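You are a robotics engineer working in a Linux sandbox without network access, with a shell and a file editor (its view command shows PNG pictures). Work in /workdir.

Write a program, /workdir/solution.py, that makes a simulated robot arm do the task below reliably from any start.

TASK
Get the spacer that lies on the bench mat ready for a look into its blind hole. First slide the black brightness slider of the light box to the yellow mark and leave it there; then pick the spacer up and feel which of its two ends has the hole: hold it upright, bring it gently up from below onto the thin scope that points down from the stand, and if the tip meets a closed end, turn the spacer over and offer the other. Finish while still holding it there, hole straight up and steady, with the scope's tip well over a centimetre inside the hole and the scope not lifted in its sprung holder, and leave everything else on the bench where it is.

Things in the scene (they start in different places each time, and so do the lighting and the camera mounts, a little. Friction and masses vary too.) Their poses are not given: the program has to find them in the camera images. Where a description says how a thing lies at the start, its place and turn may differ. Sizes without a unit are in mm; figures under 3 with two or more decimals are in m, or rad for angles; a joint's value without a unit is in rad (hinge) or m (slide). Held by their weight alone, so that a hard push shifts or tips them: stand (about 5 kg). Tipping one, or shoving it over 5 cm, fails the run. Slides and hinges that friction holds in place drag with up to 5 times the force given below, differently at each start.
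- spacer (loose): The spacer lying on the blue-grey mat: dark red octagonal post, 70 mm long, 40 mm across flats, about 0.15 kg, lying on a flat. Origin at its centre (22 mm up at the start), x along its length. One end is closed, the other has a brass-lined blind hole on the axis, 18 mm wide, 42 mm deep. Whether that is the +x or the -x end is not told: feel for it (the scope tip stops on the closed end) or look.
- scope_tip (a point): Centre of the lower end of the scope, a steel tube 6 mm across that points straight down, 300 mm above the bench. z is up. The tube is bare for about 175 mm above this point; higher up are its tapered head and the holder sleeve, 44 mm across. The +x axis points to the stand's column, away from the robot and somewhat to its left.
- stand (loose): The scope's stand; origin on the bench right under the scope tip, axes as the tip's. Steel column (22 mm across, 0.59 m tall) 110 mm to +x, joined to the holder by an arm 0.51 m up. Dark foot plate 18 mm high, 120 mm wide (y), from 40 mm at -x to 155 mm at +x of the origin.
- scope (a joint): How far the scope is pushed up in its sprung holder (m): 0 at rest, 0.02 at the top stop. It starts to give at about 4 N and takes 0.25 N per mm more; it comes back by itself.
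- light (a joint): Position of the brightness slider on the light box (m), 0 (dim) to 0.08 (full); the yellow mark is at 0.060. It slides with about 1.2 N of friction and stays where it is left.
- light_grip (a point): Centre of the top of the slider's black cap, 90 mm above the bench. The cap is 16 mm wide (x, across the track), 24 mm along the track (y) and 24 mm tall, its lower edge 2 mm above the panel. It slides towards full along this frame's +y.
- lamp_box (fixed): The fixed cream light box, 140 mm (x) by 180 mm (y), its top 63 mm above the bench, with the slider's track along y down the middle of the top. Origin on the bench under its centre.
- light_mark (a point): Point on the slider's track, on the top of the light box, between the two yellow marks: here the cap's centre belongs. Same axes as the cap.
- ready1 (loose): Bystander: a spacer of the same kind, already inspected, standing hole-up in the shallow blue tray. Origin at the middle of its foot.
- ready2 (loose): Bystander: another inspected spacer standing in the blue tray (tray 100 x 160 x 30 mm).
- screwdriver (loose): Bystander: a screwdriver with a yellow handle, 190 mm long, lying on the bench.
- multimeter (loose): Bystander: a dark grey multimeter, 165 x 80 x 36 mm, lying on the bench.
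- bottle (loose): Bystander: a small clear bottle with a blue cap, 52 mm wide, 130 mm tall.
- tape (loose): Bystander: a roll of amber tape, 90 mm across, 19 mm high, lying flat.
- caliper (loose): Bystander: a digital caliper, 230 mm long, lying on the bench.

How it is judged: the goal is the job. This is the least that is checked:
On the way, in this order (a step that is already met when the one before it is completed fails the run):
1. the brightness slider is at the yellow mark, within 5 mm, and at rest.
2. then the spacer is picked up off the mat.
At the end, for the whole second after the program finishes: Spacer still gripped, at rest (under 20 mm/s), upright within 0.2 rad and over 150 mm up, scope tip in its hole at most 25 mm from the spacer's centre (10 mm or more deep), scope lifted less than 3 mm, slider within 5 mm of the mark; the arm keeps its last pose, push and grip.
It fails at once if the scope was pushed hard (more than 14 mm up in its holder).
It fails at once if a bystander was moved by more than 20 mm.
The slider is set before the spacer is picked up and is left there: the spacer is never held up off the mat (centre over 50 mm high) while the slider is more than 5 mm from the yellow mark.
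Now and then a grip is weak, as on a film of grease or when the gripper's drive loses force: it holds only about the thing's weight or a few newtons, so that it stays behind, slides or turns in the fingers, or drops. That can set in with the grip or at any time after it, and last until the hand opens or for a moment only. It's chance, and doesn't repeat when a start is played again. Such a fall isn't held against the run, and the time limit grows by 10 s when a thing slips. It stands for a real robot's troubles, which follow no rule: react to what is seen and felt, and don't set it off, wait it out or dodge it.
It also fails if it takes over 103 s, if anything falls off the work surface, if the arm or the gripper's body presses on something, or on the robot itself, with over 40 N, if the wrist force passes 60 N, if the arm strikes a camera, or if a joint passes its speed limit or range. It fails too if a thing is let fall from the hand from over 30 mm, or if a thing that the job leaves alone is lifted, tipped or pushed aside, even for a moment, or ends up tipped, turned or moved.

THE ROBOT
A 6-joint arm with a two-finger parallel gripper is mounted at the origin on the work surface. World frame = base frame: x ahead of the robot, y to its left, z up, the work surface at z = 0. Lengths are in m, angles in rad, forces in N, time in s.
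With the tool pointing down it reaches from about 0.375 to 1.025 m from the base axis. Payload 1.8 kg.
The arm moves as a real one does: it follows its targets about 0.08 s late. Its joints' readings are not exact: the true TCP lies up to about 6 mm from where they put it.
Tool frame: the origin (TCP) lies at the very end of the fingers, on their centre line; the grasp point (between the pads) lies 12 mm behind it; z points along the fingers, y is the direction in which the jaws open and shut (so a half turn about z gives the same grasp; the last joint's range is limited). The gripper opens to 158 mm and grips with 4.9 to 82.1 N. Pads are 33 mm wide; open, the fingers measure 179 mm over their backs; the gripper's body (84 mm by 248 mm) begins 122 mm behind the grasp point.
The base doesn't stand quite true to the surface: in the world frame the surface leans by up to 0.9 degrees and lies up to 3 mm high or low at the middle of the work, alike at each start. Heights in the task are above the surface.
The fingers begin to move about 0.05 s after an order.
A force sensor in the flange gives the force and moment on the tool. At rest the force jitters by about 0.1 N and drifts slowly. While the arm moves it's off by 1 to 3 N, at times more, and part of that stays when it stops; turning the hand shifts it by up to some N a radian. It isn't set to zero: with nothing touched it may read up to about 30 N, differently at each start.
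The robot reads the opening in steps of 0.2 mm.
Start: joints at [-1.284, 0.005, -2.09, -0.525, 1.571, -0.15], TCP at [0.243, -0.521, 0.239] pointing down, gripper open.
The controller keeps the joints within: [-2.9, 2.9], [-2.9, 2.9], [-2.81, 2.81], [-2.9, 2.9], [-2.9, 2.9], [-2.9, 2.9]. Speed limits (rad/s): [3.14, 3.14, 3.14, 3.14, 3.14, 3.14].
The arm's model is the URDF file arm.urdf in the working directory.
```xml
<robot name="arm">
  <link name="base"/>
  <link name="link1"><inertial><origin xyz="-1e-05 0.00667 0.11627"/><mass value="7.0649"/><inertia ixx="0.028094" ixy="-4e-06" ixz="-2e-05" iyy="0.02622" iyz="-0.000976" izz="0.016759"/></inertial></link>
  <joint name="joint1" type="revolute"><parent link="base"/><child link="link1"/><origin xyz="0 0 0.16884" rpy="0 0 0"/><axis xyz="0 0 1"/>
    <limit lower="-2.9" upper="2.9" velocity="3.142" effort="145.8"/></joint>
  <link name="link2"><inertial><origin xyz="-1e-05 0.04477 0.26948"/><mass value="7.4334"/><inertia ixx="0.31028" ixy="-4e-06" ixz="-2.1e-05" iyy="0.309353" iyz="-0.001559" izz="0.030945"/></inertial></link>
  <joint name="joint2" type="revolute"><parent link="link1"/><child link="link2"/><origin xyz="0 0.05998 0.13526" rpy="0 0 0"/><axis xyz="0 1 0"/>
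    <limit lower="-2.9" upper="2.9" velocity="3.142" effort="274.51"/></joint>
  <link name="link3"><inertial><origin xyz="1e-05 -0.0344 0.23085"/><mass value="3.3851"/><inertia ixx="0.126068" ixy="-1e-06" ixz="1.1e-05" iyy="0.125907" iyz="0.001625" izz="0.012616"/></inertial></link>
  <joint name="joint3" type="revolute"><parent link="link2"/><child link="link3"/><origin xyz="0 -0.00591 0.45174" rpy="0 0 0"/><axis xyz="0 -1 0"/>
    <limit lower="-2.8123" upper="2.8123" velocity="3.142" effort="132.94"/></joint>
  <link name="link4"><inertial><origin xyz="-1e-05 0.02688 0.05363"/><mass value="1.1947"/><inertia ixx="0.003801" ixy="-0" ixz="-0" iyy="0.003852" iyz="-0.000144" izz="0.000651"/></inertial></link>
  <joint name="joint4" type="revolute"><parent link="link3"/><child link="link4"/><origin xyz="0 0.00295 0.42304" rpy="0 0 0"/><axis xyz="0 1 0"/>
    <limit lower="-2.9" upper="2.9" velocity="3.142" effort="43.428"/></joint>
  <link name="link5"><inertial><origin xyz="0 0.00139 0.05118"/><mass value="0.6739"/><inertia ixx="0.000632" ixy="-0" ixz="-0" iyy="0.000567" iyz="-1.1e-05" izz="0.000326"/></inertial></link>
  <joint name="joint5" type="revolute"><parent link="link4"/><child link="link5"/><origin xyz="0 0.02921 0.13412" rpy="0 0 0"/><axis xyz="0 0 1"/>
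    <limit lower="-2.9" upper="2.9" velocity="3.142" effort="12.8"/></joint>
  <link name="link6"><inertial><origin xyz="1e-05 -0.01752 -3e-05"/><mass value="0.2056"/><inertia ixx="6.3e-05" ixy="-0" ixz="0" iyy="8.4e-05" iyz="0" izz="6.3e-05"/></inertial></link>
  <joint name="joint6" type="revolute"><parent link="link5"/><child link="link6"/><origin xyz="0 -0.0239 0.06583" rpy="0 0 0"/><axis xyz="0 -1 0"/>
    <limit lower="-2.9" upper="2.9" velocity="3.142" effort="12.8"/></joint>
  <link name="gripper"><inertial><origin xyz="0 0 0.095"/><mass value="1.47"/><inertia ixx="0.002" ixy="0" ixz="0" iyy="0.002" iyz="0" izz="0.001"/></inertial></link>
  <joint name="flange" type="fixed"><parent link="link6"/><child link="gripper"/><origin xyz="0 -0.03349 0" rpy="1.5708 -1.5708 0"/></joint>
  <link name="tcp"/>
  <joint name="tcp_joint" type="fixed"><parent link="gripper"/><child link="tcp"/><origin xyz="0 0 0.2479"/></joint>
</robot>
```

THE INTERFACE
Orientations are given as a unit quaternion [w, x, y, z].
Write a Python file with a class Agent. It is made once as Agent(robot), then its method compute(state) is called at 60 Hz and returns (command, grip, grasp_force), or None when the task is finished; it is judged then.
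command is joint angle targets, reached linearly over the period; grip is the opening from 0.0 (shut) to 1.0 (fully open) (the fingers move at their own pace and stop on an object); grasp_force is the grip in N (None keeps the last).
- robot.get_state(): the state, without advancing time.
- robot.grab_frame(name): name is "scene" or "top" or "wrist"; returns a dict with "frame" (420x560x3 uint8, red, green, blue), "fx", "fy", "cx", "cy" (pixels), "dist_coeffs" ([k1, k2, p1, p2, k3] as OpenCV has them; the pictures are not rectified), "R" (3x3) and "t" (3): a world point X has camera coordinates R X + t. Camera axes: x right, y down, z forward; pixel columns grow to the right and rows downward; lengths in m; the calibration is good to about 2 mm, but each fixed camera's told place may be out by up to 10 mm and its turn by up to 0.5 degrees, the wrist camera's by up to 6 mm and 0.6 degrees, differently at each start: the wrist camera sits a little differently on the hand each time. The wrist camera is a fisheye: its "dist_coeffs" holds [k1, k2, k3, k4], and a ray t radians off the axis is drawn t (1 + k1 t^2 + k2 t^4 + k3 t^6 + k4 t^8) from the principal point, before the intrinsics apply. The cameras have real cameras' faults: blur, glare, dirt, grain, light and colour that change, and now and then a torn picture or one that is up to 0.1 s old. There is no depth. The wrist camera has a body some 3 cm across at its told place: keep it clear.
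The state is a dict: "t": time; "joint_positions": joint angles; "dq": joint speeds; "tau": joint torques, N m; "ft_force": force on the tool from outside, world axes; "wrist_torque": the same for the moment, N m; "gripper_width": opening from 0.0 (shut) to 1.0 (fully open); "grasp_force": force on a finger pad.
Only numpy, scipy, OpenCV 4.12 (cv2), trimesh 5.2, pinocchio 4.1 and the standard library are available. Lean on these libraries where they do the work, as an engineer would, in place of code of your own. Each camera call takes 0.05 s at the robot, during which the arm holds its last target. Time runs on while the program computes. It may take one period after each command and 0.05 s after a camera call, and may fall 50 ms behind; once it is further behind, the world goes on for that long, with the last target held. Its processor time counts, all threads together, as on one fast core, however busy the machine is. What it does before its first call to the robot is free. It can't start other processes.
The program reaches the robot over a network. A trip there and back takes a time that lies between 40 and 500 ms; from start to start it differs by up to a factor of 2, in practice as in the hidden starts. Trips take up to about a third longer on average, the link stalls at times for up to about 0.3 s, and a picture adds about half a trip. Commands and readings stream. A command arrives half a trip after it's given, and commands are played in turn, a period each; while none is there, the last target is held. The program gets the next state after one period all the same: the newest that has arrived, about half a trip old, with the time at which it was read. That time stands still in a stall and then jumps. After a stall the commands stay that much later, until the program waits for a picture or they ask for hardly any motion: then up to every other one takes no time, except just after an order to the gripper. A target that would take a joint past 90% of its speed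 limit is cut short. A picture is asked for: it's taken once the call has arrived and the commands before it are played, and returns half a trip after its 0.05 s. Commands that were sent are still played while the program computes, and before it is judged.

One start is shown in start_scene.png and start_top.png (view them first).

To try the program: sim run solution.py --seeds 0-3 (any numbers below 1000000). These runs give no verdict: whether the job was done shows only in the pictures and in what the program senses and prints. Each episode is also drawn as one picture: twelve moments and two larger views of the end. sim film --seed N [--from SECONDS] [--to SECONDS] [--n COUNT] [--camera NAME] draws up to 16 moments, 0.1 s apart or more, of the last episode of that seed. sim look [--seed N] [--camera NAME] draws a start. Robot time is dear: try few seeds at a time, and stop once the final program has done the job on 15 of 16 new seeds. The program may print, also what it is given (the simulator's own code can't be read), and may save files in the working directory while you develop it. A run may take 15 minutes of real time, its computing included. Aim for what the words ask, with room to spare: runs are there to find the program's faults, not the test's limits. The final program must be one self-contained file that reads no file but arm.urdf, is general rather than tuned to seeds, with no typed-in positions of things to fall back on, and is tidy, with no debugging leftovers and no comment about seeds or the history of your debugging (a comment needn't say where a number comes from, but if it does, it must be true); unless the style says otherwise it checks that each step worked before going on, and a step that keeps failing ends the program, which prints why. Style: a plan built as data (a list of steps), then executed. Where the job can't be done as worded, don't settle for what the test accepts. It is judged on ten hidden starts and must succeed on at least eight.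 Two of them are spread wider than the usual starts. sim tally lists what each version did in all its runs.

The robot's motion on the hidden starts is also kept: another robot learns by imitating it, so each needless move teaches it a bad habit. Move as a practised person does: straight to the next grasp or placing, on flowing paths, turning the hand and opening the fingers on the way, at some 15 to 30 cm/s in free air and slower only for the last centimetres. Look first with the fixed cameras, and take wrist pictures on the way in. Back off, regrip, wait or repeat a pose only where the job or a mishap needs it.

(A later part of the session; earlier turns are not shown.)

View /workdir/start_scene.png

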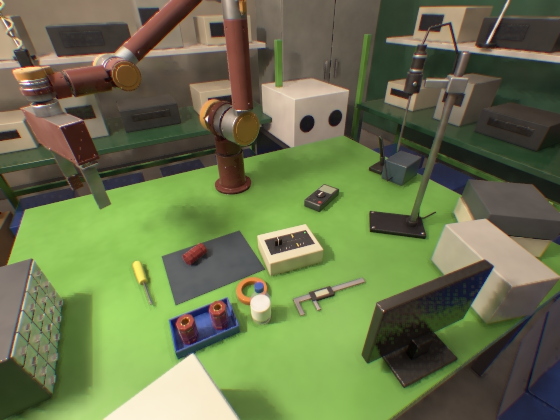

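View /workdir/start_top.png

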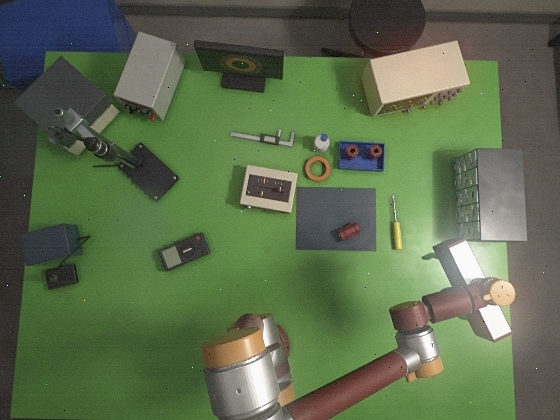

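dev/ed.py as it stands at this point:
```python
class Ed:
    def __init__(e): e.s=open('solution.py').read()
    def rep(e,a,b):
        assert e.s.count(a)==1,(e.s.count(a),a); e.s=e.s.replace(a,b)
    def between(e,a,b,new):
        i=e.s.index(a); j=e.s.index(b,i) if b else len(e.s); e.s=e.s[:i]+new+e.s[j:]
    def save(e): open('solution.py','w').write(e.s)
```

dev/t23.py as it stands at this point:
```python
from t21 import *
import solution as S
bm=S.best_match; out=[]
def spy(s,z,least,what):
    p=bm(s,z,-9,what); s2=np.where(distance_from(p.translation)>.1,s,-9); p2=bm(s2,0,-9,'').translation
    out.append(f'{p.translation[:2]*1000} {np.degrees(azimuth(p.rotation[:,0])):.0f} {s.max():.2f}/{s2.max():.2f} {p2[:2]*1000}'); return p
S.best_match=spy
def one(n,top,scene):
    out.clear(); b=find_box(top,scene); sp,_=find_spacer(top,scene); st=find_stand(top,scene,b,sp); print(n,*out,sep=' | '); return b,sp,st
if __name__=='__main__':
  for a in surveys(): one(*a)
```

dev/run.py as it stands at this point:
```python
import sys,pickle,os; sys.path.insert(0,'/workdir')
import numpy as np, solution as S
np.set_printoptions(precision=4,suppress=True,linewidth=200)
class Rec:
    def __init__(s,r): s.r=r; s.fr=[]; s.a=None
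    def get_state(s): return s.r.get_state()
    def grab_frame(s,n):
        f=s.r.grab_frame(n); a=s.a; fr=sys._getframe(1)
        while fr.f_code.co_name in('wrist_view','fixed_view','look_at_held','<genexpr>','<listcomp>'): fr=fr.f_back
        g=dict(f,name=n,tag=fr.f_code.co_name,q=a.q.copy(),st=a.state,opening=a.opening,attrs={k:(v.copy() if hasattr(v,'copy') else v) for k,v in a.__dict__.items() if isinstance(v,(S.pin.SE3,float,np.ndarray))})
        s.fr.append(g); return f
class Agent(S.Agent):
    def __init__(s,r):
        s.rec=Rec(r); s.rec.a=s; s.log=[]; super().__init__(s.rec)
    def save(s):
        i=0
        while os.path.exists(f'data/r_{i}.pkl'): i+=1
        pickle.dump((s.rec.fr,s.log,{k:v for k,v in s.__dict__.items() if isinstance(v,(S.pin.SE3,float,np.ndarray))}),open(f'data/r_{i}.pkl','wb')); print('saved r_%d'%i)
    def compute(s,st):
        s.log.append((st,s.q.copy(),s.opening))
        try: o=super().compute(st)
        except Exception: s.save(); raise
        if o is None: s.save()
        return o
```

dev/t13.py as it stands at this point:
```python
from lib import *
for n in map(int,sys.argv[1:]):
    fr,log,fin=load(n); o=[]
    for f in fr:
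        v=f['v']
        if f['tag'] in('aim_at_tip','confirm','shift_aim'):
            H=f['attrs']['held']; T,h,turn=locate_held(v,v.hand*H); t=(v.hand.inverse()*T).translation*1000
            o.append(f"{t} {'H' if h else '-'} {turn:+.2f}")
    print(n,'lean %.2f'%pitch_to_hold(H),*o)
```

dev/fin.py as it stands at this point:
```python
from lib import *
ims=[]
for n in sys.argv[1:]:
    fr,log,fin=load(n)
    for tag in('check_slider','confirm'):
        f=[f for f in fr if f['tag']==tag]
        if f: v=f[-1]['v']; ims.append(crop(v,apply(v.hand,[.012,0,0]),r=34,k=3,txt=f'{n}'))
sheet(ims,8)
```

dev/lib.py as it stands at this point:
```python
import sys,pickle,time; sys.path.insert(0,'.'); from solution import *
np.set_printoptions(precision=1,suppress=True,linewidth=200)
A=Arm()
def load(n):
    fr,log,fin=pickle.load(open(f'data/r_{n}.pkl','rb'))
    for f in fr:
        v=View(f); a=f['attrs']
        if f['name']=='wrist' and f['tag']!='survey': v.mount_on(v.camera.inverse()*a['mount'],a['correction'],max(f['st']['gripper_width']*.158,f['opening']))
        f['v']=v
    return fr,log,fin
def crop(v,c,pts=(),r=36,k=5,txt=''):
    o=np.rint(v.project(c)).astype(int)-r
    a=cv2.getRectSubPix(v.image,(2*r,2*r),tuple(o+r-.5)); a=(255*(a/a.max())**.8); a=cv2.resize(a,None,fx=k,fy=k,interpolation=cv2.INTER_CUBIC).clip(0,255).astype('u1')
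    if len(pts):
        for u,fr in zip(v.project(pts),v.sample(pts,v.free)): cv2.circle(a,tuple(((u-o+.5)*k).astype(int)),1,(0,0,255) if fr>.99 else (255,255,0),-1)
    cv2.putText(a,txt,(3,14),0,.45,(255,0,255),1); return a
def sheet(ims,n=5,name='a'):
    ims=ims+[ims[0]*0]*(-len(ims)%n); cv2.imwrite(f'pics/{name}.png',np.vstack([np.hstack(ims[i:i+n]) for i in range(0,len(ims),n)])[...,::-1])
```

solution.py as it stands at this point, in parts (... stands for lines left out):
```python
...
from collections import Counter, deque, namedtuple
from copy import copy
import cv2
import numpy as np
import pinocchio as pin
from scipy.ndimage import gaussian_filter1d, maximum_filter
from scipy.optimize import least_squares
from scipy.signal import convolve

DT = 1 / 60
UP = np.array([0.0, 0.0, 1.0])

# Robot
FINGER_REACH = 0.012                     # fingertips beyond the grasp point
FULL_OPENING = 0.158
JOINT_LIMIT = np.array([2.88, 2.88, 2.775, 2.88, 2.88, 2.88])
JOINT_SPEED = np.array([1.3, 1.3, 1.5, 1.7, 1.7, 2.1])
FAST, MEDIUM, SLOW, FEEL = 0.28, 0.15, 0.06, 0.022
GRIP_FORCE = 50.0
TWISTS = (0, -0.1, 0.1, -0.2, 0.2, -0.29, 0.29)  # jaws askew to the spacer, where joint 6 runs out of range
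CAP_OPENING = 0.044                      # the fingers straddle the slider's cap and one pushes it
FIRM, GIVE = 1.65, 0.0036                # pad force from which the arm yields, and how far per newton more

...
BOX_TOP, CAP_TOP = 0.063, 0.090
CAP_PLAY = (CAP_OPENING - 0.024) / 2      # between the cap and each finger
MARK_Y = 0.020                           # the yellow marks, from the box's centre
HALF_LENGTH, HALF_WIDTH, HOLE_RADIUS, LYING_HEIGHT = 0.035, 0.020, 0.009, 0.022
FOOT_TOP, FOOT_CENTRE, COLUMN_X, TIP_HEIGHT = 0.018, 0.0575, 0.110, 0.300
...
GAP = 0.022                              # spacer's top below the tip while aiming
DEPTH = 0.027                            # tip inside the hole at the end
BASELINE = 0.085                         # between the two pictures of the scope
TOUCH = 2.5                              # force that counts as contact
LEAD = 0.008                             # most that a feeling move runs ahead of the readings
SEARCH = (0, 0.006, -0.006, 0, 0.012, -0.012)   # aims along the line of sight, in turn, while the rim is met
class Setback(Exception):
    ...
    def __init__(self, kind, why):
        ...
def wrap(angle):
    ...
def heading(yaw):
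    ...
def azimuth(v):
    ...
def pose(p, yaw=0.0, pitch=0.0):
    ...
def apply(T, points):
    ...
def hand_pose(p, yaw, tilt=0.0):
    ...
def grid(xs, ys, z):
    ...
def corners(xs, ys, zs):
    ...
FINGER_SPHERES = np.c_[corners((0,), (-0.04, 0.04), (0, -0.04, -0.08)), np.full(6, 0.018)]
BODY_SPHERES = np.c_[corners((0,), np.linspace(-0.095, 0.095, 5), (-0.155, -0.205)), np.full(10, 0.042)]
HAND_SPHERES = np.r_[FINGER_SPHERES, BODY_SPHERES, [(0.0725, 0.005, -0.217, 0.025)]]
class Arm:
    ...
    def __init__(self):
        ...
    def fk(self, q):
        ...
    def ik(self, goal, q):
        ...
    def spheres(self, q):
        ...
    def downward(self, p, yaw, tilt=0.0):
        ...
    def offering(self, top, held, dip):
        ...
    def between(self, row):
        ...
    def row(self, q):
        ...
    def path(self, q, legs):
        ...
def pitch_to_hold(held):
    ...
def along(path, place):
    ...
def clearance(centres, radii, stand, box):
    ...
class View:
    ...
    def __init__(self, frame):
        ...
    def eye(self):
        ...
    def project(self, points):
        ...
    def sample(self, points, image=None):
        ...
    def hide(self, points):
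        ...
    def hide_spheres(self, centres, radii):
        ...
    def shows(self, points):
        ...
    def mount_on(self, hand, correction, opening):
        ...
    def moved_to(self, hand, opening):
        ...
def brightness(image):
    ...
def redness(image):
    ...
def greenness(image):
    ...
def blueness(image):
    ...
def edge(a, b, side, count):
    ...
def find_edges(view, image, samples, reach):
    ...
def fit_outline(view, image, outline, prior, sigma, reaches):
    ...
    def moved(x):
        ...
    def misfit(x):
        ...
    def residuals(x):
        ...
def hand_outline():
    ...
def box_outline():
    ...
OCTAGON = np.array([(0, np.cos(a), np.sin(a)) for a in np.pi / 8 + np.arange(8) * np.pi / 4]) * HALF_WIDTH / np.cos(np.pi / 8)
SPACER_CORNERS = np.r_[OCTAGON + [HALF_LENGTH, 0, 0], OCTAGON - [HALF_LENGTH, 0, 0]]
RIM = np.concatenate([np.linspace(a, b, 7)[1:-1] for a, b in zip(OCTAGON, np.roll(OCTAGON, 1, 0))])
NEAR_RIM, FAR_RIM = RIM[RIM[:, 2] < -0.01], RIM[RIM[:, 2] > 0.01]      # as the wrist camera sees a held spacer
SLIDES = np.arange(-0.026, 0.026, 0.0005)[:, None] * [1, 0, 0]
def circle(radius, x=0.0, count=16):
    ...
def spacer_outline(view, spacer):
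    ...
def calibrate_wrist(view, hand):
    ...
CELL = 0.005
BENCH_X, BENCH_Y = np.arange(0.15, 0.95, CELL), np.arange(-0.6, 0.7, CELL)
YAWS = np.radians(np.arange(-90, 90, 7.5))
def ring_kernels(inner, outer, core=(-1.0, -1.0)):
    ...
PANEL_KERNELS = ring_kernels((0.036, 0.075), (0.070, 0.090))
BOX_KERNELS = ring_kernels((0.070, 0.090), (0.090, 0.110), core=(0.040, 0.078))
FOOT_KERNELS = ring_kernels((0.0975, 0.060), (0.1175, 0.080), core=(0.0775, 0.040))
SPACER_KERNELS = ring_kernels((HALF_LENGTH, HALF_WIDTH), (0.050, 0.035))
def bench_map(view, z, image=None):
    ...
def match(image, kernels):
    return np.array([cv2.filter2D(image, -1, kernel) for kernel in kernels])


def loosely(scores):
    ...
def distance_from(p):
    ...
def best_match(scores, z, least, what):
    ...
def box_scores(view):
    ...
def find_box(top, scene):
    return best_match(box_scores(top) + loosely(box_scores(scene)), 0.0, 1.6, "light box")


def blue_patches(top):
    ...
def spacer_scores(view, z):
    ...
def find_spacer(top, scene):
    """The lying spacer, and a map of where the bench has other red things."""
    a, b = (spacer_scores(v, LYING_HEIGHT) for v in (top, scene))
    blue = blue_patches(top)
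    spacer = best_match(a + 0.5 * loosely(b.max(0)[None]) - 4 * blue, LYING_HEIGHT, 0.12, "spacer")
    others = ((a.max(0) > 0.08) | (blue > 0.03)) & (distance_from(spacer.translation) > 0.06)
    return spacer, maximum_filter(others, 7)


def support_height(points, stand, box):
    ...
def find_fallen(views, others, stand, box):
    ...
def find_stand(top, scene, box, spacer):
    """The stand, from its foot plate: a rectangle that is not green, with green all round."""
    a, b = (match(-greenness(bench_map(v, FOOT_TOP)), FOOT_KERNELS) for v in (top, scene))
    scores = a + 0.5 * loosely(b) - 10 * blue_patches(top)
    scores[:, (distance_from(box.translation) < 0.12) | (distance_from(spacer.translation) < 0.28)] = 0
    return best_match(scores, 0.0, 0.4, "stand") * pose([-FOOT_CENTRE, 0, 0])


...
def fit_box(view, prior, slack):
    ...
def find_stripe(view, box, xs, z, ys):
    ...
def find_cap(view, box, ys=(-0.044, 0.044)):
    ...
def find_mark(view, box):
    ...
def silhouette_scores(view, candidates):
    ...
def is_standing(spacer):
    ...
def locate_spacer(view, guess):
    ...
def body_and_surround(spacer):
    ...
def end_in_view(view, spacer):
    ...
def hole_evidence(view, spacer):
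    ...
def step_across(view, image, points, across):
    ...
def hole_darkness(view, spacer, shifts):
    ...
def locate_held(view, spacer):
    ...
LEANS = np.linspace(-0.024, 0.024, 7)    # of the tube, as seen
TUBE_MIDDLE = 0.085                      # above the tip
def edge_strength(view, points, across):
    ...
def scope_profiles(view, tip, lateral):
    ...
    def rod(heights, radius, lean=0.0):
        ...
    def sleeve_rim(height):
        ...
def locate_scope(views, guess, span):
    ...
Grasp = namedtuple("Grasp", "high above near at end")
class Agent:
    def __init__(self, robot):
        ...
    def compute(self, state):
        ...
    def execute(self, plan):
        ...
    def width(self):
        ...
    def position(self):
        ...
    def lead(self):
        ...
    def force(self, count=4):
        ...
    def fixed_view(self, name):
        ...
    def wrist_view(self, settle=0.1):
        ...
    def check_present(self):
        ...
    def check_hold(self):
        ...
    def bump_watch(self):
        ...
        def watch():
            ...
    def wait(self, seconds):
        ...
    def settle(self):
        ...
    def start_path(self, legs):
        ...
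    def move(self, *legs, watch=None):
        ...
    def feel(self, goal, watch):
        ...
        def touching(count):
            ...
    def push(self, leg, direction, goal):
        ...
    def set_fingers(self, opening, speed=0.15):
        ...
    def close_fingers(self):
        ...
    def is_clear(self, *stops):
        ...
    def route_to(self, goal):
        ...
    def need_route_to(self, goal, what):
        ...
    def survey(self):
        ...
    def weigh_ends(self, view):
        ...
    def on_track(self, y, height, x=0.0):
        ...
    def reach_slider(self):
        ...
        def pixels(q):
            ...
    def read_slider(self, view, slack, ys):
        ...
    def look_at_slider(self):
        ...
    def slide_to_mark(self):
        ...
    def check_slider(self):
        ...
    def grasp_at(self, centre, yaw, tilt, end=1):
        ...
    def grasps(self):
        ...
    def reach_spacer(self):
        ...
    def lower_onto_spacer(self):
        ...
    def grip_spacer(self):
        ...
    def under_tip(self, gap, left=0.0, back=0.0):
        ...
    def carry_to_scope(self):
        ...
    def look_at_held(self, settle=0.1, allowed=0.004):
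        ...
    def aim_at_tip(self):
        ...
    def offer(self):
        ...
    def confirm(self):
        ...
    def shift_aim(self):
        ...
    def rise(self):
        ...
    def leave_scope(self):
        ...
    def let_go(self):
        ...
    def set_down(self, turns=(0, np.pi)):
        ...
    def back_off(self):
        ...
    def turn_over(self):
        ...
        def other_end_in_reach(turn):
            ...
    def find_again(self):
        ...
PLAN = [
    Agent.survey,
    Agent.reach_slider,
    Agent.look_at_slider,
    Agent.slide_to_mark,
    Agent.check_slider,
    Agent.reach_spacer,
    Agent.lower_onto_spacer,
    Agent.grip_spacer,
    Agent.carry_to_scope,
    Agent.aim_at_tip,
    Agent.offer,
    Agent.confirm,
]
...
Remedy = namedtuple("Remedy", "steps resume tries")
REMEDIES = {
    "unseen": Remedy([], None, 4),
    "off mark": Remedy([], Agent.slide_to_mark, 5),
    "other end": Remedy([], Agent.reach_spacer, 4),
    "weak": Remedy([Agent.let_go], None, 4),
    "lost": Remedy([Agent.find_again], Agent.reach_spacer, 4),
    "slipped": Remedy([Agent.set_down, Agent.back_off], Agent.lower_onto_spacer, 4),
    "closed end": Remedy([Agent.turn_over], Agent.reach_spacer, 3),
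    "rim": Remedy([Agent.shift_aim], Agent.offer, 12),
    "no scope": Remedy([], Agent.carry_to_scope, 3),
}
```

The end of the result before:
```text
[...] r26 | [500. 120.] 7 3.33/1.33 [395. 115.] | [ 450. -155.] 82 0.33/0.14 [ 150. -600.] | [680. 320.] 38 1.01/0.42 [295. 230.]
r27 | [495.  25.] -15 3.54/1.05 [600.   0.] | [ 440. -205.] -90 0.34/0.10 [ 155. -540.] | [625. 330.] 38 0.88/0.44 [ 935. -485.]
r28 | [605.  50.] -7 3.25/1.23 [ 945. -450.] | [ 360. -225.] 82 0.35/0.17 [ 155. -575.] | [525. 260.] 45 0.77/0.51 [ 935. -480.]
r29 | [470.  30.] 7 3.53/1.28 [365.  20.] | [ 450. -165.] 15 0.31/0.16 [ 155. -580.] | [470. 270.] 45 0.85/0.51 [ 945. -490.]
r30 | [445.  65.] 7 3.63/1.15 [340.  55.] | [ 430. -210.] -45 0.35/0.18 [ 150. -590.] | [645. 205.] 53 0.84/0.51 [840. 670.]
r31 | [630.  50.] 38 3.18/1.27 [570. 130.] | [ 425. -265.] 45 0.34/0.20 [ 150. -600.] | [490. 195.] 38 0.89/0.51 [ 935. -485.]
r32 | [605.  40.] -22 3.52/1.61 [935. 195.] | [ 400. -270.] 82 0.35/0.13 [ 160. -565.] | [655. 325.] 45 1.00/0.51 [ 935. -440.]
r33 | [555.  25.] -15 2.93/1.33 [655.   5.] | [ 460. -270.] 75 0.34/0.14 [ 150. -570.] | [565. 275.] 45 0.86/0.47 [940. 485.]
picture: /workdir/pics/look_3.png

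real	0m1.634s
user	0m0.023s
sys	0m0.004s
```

```bash
cd /workdir && python - <<'E'
import sys; sys.path.insert(0,'dev')
from ed import Ed
e=Ed()
e.rep("""    scores[:, (distance_from(box.translation) < 0.12) | (distance_from(spacer.translation) < 0.28)] = 0
""","""    taken = (distance_from(box.translation) < 0.12) | (distance_from(spacer.translation) < 0.28)
    scores[:, taken | (distance_from((0, 0)) > REACH)] = 0
""")
e.rep("FULL_OPENING = 0.158\n","FULL_OPENING = 0.158\nREACH = 0.95\n")
e.save()
E
mkdir -p data/look; for s in $(seq 100 123); do for c in top scene; do p=$(sim look --seed $s --camera $c | sed 's/picture: //'); mv $p data/look/${s}_$c.png; done; done
cat > dev/t24.py <<'E'
from t23 import *
fr=pickle.load(open('data/r_20.pkl','rb'))[0]; ims=[]
for s in range(100,124):
    vs=[View(dict(f,frame=cv2.resize(cv2.imread(f'data/look/{s}_{f["name"]}.png'),(560,420))[...,::-1])) for f in fr[:2]]
    for v in vs: v.hide_spheres(*A.spheres(fr[0]['q']))
    b,sp,st=one(s,*vs); im=vs[0].image.astype('u1').copy()
    for T,P in((b,corners((-.07,.07),(-.09,.09),(.063,))),(sp,SPACER_CORNERS),(st,corners((-.04,.155),(-.06,.06),(.018,)))):
        cv2.polylines(im,[cv2.convexHull(np.rint(vs[0].project(apply(T,P))).astype('i4'))],True,(255,0,255),1)
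    ims.append(im[110:310,110:430])
sheet(ims,4)
E
python dev/t24.py
```

View /workdir/pics/a.png

```text
100 | [535.  -5.] -7 2.08/1.06 [800. 680.] | [ 440. -185.] -60 0.25/0.06 [150.  15.] | [935. 125.] -90 0.50/0.49 [545. 345.]
101 | [560.  20.] -15 1.93/0.92 [945. 420.] | [ 480. -375.] 45 0.24/0.09 [150.  20.] | [560. 355.] 45 0.52/0.46 [300. 690.]
102 | [590.  95.] 22 1.67/1.09 [945. 125.] | [ 375. -310.] -45 0.27/0.08 [695. -85.] | [260. 695.] 0 0.50/0.48 [515. 370.]
103 | [475.  30.] 30 2.34/1.01 [ 855. -485.] | [ 400. -285.] 22 0.33/0.09 [450.  75.] | [485. 330.] 53 0.52/0.42 [305. 315.]
104 | [535.  50.] 0 3.46/1.34 [535. 150.] | [ 480. -345.] -75 0.32/0.08 [ 590. -185.] | [595. 295.] 30 0.82/0.40 [355. 215.]
105 | [520.  90.] 15 1.68/1.12 [ 945. -500.] | [ 425. -305.] 15 0.25/0.08 [ 500. -235.] | [690. 205.] 38 0.57/0.31 [790. 215.]
106 | [470.  25.] -7 2.54/1.60 [945.  95.] | [ 435. -295.] -82 0.28/0.05 [ 630. -210.] | [580. 245.] 38 0.70/0.43 [260. 685.]
107 | [465. -25.] -7 3.09/1.21 [825. 695.] | [ 395. -325.] -82 0.33/0.07 [ 600. -190.] | [595. 215.] 45 0.84/0.37 [290. 675.]
108 | [505. -40.] -15 1.50/1.12 [900. 415.] | [ 440. -340.] -68 0.23/0.09 [ 485. -250.] | [595. 165.] 30 0.81/0.52 [685. 210.]
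109 | [450.  35.] 7 2.25/1.08 [925.  55.] | [ 490. -310.] -60 0.31/0.06 [360. 240.] | [520. 280.] 38 0.64/0.37 [345. 295.]
110 | [500.  95.] 15 1.79/1.32 [585. 150.] | [ 485. -385.] 45 0.20/0.07 [ 555. -310.] | [530. 375.] 38 0.61/0.53 [945.  80.]
111 | [575. -60.] -7 1.86/1.01 [945.  55.] | [ 470. -275.] -7 0.25/0.07 [ 740. -135.] | [940. 115.] -90 0.60/0.48 [630. 265.]
112 | [460. -15.] -7 2.68/1.42 [470.  85.] | [ 445. -365.] -82 0.25/0.08 [ 580. -160.] | [510. 355.] 30 0.65/0.36 [340. 270.]
113 | [520.   0.] -22 1.71/1.58 [610.  45.] | [ 425. -230.] -60 0.25/0.09 [150.  35.] | [945.  80.] -90 0.63/0.50 [590. 245.]
114 | [565.  15.] -15 2.79/1.25 [940. 430.] | [ 425. -230.] -15 0.24/0.08 [ 640. -185.] | [545. 255.] 45 0.68/0.36 [335. 210.]
115 | [500.  70.] 0 1.72/0.95 [930. 445.] | [ 395. -365.] -15 0.23/0.08 [150.  15.] | [665. 240.] 45 0.63/0.49 [285. 695.]
116 | [405. 110.] 22 1.60/1.07 [935. 115.] | [ 495. -340.] -68 0.11/0.06 [ 625. -395.] | [590. 255.] 53 0.66/0.44 [270. 695.]
117 | [395. -20.] 15 2.33/1.75 [495.   0.] | [ 405. -275.] 7 0.26/0.11 [150.  -5.] | [945.  90.] -90 0.50/0.46 [535. 205.]
118 | [ 595. -135.] 7 2.28/1.12 [595. -35.] | [ 460. -265.] -53 0.24/0.09 [ 425. -170.] | [595. 290.] 30 0.70/0.35 [325. 670.]
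119 | [475. -35.] 7 1.75/0.93 [520.  55.] | [ 450. -250.] -38 0.24/0.08 [ 435. -150.] | [585. 265.] 30 0.65/0.51 [275. 690.]
120 | [465. -15.] -7 2.35/1.16 [485.  85.] | [ 495. -285.] 60 0.31/0.05 [ 605. -190.] | [685. 175.] 45 0.64/0.36 [265. 675.]
121 | [450.  70.] 15 2.22/1.83 [545. 105.] | [ 470. -350.] 38 0.31/0.09 [ 620. -155.] | [650. 215.] 45 0.63/0.54 [940. 105.]
122 | [490.  50.] -7 1.95/1.14 [905. 425.] | [ 430. -305.] 38 0.25/0.07 [ 465. -210.] | [590. 350.] 30 0.63/0.50 [275. 685.]
123 | [510.  -5.] -15 1.56/1.42 [905. 430.] | [ 450. -250.] -45 0.21/0.07 [150. -20.] | [690. 245.] 30 0.71/0.46 [150. 695.]
```

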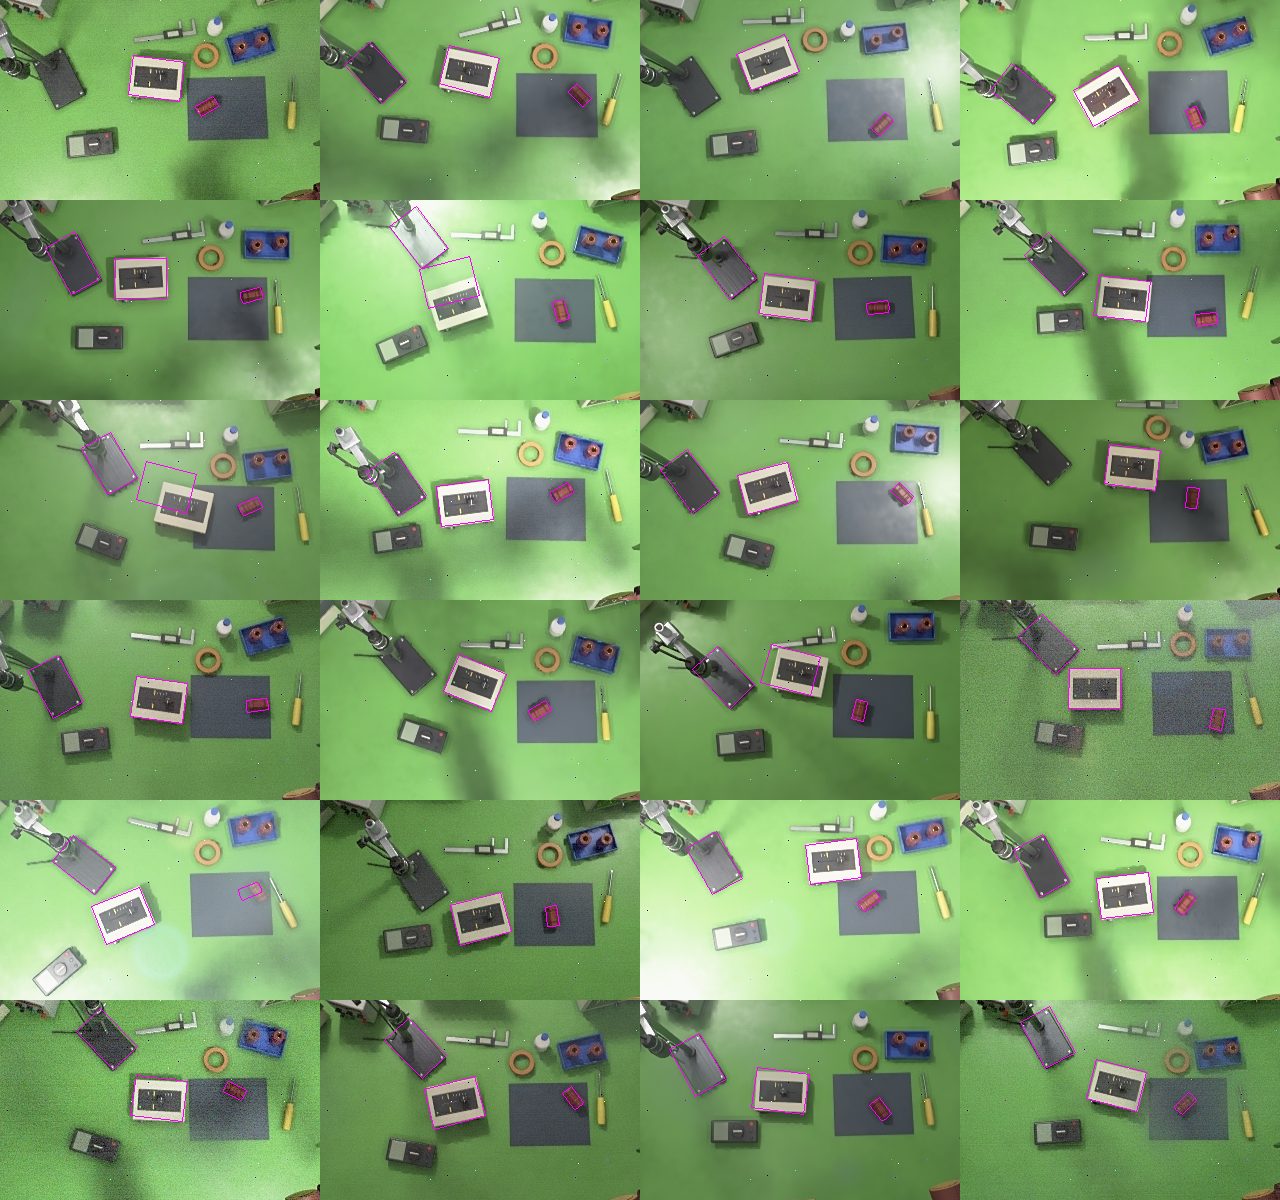

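```bash
cd /workdir && python - <<'E'
import sys; sys.path.insert(0,'dev')
from ed import Ed
e=Ed()
e.rep("REACH = 0.95","REACH = 0.90")
e.rep("cv2.filter2D(image, -1, kernel)","cv2.filter2D(image, -1, kernel, borderType=cv2.BORDER_REPLICATE)")
e.rep("""    scores[:, taken | (distance_from((0, 0)) > REACH)] = 0
""","""    scores[:, taken | (distance_from((0, 0)) > REACH)] = 0
    scores[YAWS < -0.1] = 0                # the column is on the far side, to the left
""")
e.save()
E
python dev/t24.py | cut -d'|' -f1,4; python dev/t23.py | cut -d'|' -f1,4 | awk '{print $1,$(NF-2),$(NF-1),$NF}' | tr '\n' ';'; sim run dev/run.py --seeds 116 2>&1 | tail -12;  sim run dev/run.py --seeds 105 2>&1 | tail -12
```

```text
100 | [545. 345.] 30 0.49/0.30 [640. 310.]
101 | [560. 355.] 45 0.52/0.39 [300. 695.]
102 | [515. 370.] 30 0.48/0.39 [260. 695.]
103 | [485. 330.] 53 0.52/0.33 [310. 315.]
104 | [595. 295.] 30 0.82/0.38 [360. 215.]
105 | [690. 205.] 38 0.57/0.28 [780. 250.]
106 | [580. 245.] 38 0.70/0.41 [260. 690.]
107 | [595. 215.] 45 0.84/0.31 [325. 170.]
108 | [595. 165.] 30 0.81/0.52 [685. 210.]
109 | [520. 280.] 38 0.64/0.37 [600. 340.]
110 | [530. 375.] 38 0.61/0.43 [265. 690.]
111 | [630. 265.] 45 0.48/0.34 [360. 235.]
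112 | [510. 355.] 30 0.65/0.32 [620. 600.]
113 | [590. 245.] 38 0.50/0.40 [270. 680.]
114 | [545. 255.] 45 0.68/0.31 [340. 210.]
115 | [665. 240.] 45 0.63/0.40 [ 675. -300.]
116 | [590. 255.] 53 0.66/0.35 [265. 695.]
117 | [535. 205.] 38 0.46/0.29 [260. 695.]
118 | [595. 290.] 30 0.70/0.32 [685. 335.]
119 | [585. 265.] 30 0.65/0.47 [280. 690.]
120 | [685. 175.] 45 0.64/0.34 [760. 245.]
121 | [650. 215.] 45 0.63/0.33 [755. 205.]
122 | [590. 350.] 30 0.63/0.46 [685. 395.]
123 | [690. 245.] 30 0.71/0.31 [330. 695.]
r0 [ 670. -180.];r1 0.73/0.33 [260. 220.];r2 0.85/0.41 [285. 260.];r3 0.94/0.34 [575. 600.];r4 0.82/0.41 [400. 240.];r5 0.75/0.34 [325. 260.];r6 0.69/0.36 [260. 225.];r7 0.91/0.42 [305. 265.];r8 0.83/0.37 [320. 275.];r9 0.93/0.39 [285. 285.];r10 0.94/0.37 [705. 300.];r11 0.96/0.38 [285. 235.];r12 0.96/0.38 [285. 235.];r13 0.94/0.37 [705. 300.];r14 0.69/0.36 [260. 225.];r15 0.81/0.35 [395. 275.];r16 1.05/0.36 [775. 305.];r17 0.81/0.34 [300. 260.];r18 0.83/0.35 [340. 270.];r19 1.02/0.38 [345. 265.];r20 0.77/0.37 [290. 185.];r21 0.72/0.29 [280. 220.];r22 0.91/0.37 [315. 275.];r23 0.83/0.35 [310. 265.];r24 0.85/0.41 [320. 320.];r25 0.80/0.35 [285. 215.];r26 1.01/0.42 [295. 230.];r27 0.88/0.35 [370. 260.];r28 0.77/0.39 [335. 220.];r29 0.85/0.34 [395. 200.];r30 0.84/0.41 [365. 320.];r31 0.89/0.40 [365. 225.];r32 1.00/0.40 [355. 240.];r33 0.86/0.44 [345. 260.];seed 116: ran (22.97 s, 0.54 s of it while the program computed)
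  peaks (forces smoothed over 0.04 s; joint_speed as a share of its limit): {'wrist_N': 4.94, 'joint_speed': 0.29}
  printed:
    The slider is 0.6 mm from the mark.
    Done: the spacer is on the scope, hole up.
    saved r_34
seed 116 drawn, picture: /workdir/pics/film_57_116.png
1 run
seed 105: ran (20.41 s, 0.53 s of it while the program computed)
  peaks (forces smoothed over 0.04 s; joint_speed as a share of its limit): {'wrist_N': 5.93, 'joint_speed': 0.32}
  printed:
    The slider is 0.0 mm from the mark.
    Done: the spacer is on the scope, hole up.
    saved r_35
seed 105 drawn, picture: /workdir/pics/film_58_105.png
1 run
```

```bash
cd /workdir && sed -i 's/LYING_HEIGHT, 0.12, "spacer")/LYING_HEIGHT, 0.1, "spacer")/; s/0.0, 1.6, "light box"/0.0, 1.5, "light box"/' solution.py && python dev/t23.py | tail -2; python dev/t13.py 34 35; python dev/fin.py 34 35; sim run solution.py --seeds 45 2>&1 | tail -7
```

View /workdir/pics/a.png

```text
r34 | [405. 140.] 22 3.04/1.05 [505. 180.] | [ 470. -330.] 38 0.17/0.06 [ 625. -170.] | [590. 280.] 53 0.87/0.35 [185. 320.]
r35 | [460. 115.] 22 2.66/1.11 [710. 235.] | [ 445. -245.] 15 0.33/0.09 [ 185. -585.] | [705. 260.] 38 0.69/0.29 [845. 210.]
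34 lean 0.35 [-3.1 -0.2  3.3] H -0.04 [-3.2 -0.2  3.3] H -0.04 [-2.9 -0.1  3.2] H -0.01
35 lean 0.35 [-1.6  0.2  2.7] H +0.04 [-1.1  0.4  2.5] H +0.07 [-1.   0.7  2.5] H +0.07
    The slider is 0.6 mm from the mark.
    10.0 s, lower_onto_spacer: the spacer is not where it was seen
    14.9 s, lower_onto_spacer: the spacer has to be taken from another side
    23.6 s, aim_at_tip: the spacer has moved in the fingers
    Done: the spacer is on the scope, hole up.
seed 45 drawn, picture: /workdir/pics/film_59_45.png
1 run
```

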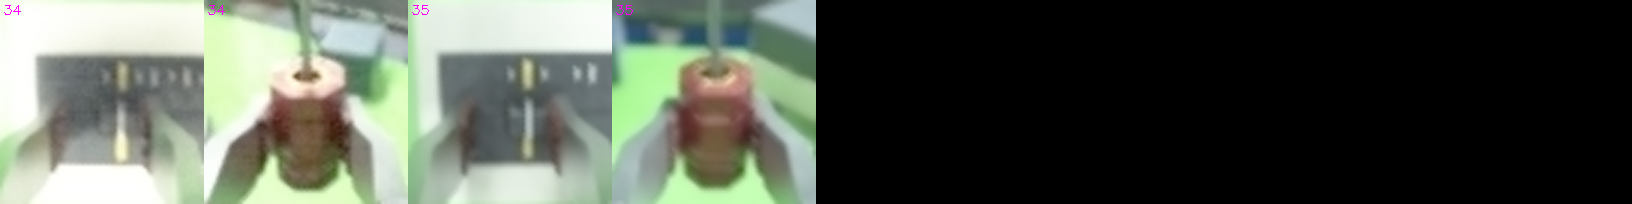

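```bash
cd /workdir && sim run dev/run.py --seeds 45 2>&1 | tail -10; cat dev/show.py; python dev/show.py 36; python dev/t13.py 36
```

View /workdir/pics/a.png

```text
seed 45: ran (29.24 s, 0.77 s of it while the program computed)
  peaks (forces smoothed over 0.04 s; joint_speed as a share of its limit): {'wrist_N': 6.57, 'joint_speed': 0.69}
  printed:
    The slider is 0.6 mm from the mark.
    10.0 s, lower_onto_spacer: the spacer is not where it was seen
    14.9 s, lower_onto_spacer: the spacer has to be taken from another side
    Done: the spacer is on the scope, hole up.
    saved r_36
seed 45 drawn, picture: /workdir/pics/film_60_45.png
1 run
import pickle,cv2,numpy as np,sys
sys.path.insert(0,'.'); import solution
rows=[]
for n in sys.argv[1:]:
    fr=pickle.load(open(f'data/r_{n}.pkl','rb'))[0]; ims=[]
    for f in fr:
        if f['name']=='wrist' and f['tag']!='survey':
            a=f['frame'][170:250,240:320].astype(float); a=(255*(a/a.max())**.8).astype('u1')
            a=cv2.resize(a,None,fx=4,fy=4,interpolation=cv2.INTER_CUBIC); cv2.putText(a,f"{n} {f['tag']} {f['st']['t']:.1f}",(3,14),0,.45,(255,0,255),1); ims.append(a)
    ims+= [ims[0]*0]*(-len(ims)%6)
    rows+=[np.hstack(ims[i:i+6]) for i in range(0,len(ims),6)]
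cv2.imwrite('pics/a.png',np.vstack(rows)[...,::-1])
36 lean 0.35 [14.5 -1.8 -3.2] H -0.01 [14.4 -2.1 -3.1] H -0.04 [14.7 -2.1 -3.2] H -0.04
```

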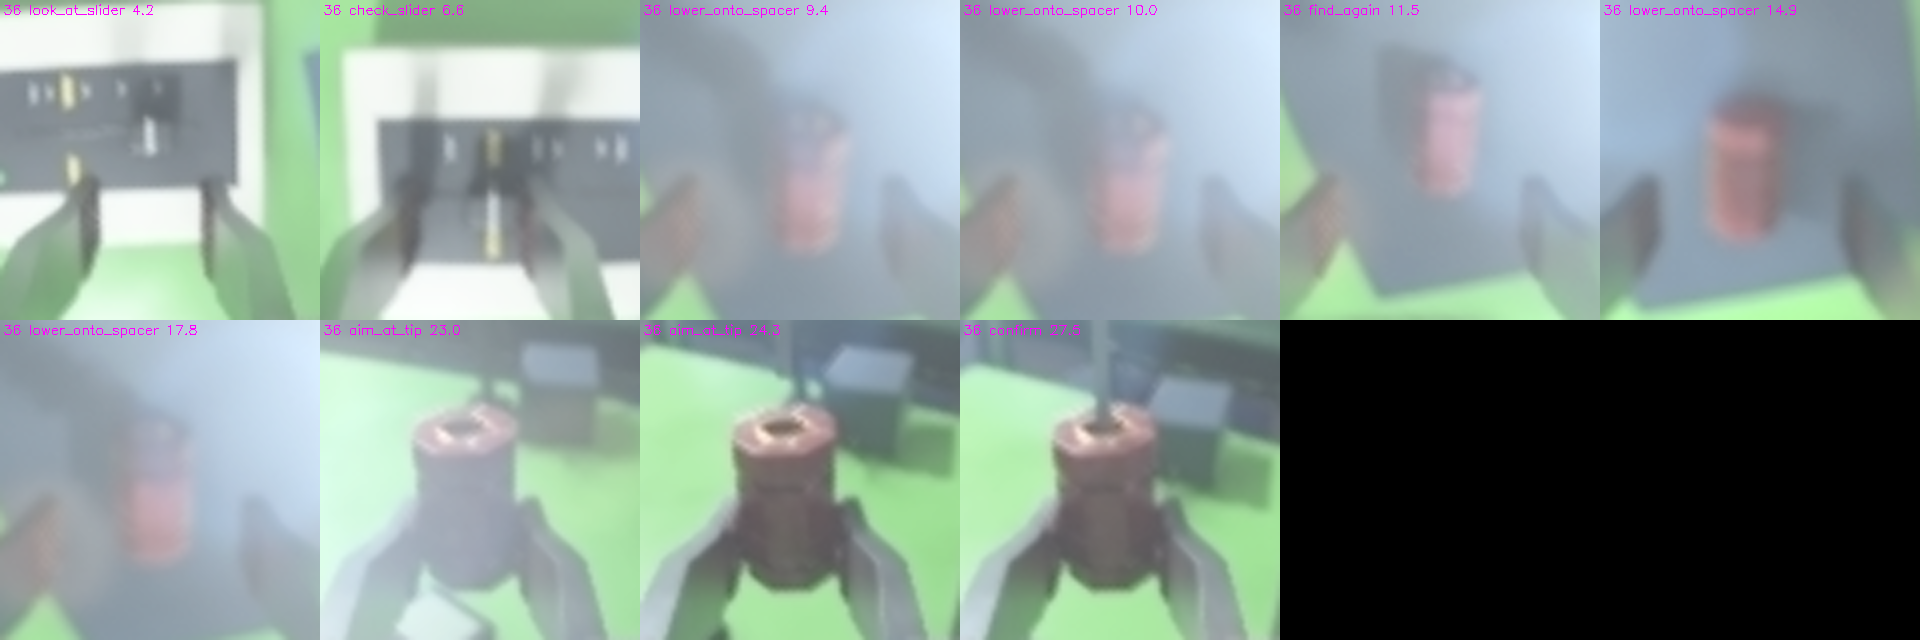

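```bash
cd /workdir && cat > dev/t25.py <<'E'
from lib import *
ims=[]
for n in (36,34,28,30,11,13):
    fr,log,fin=load(n)
    for f in [f for f in fr if f['tag']=='lower_onto_spacer'][-(1 if n!=36 else 4):]:
        v=f['v']; g=f['attrs']['spacer']; im=cv2.GaussianBlur(v.image,(0,0),.7)
        o=np.rint(v.project(g.translation)).astype(int)-40
        c=lambda a:cv2.resize(a[o[1]:o[1]+80,o[0]:o[0]+80],None,fx=3,fy=3,interpolation=0)
        gray=lambda a:np.dstack([np.clip(128+500*c(a),0,255)]*3).astype('u1')
        r=redness(im); rg=(im[...,0]-im[...,1])/(brightness(im)+30)
        s=locate_spacer(v,g)
        ims+=[crop(v,g.translation,apply(s,SPACER_CORNERS) if s else (),r=40,k=3,txt=str(n)),gray(r),gray(rg)]
sheet(ims,6)
E
python dev/t25.py
```

View /workdir/pics/a.png

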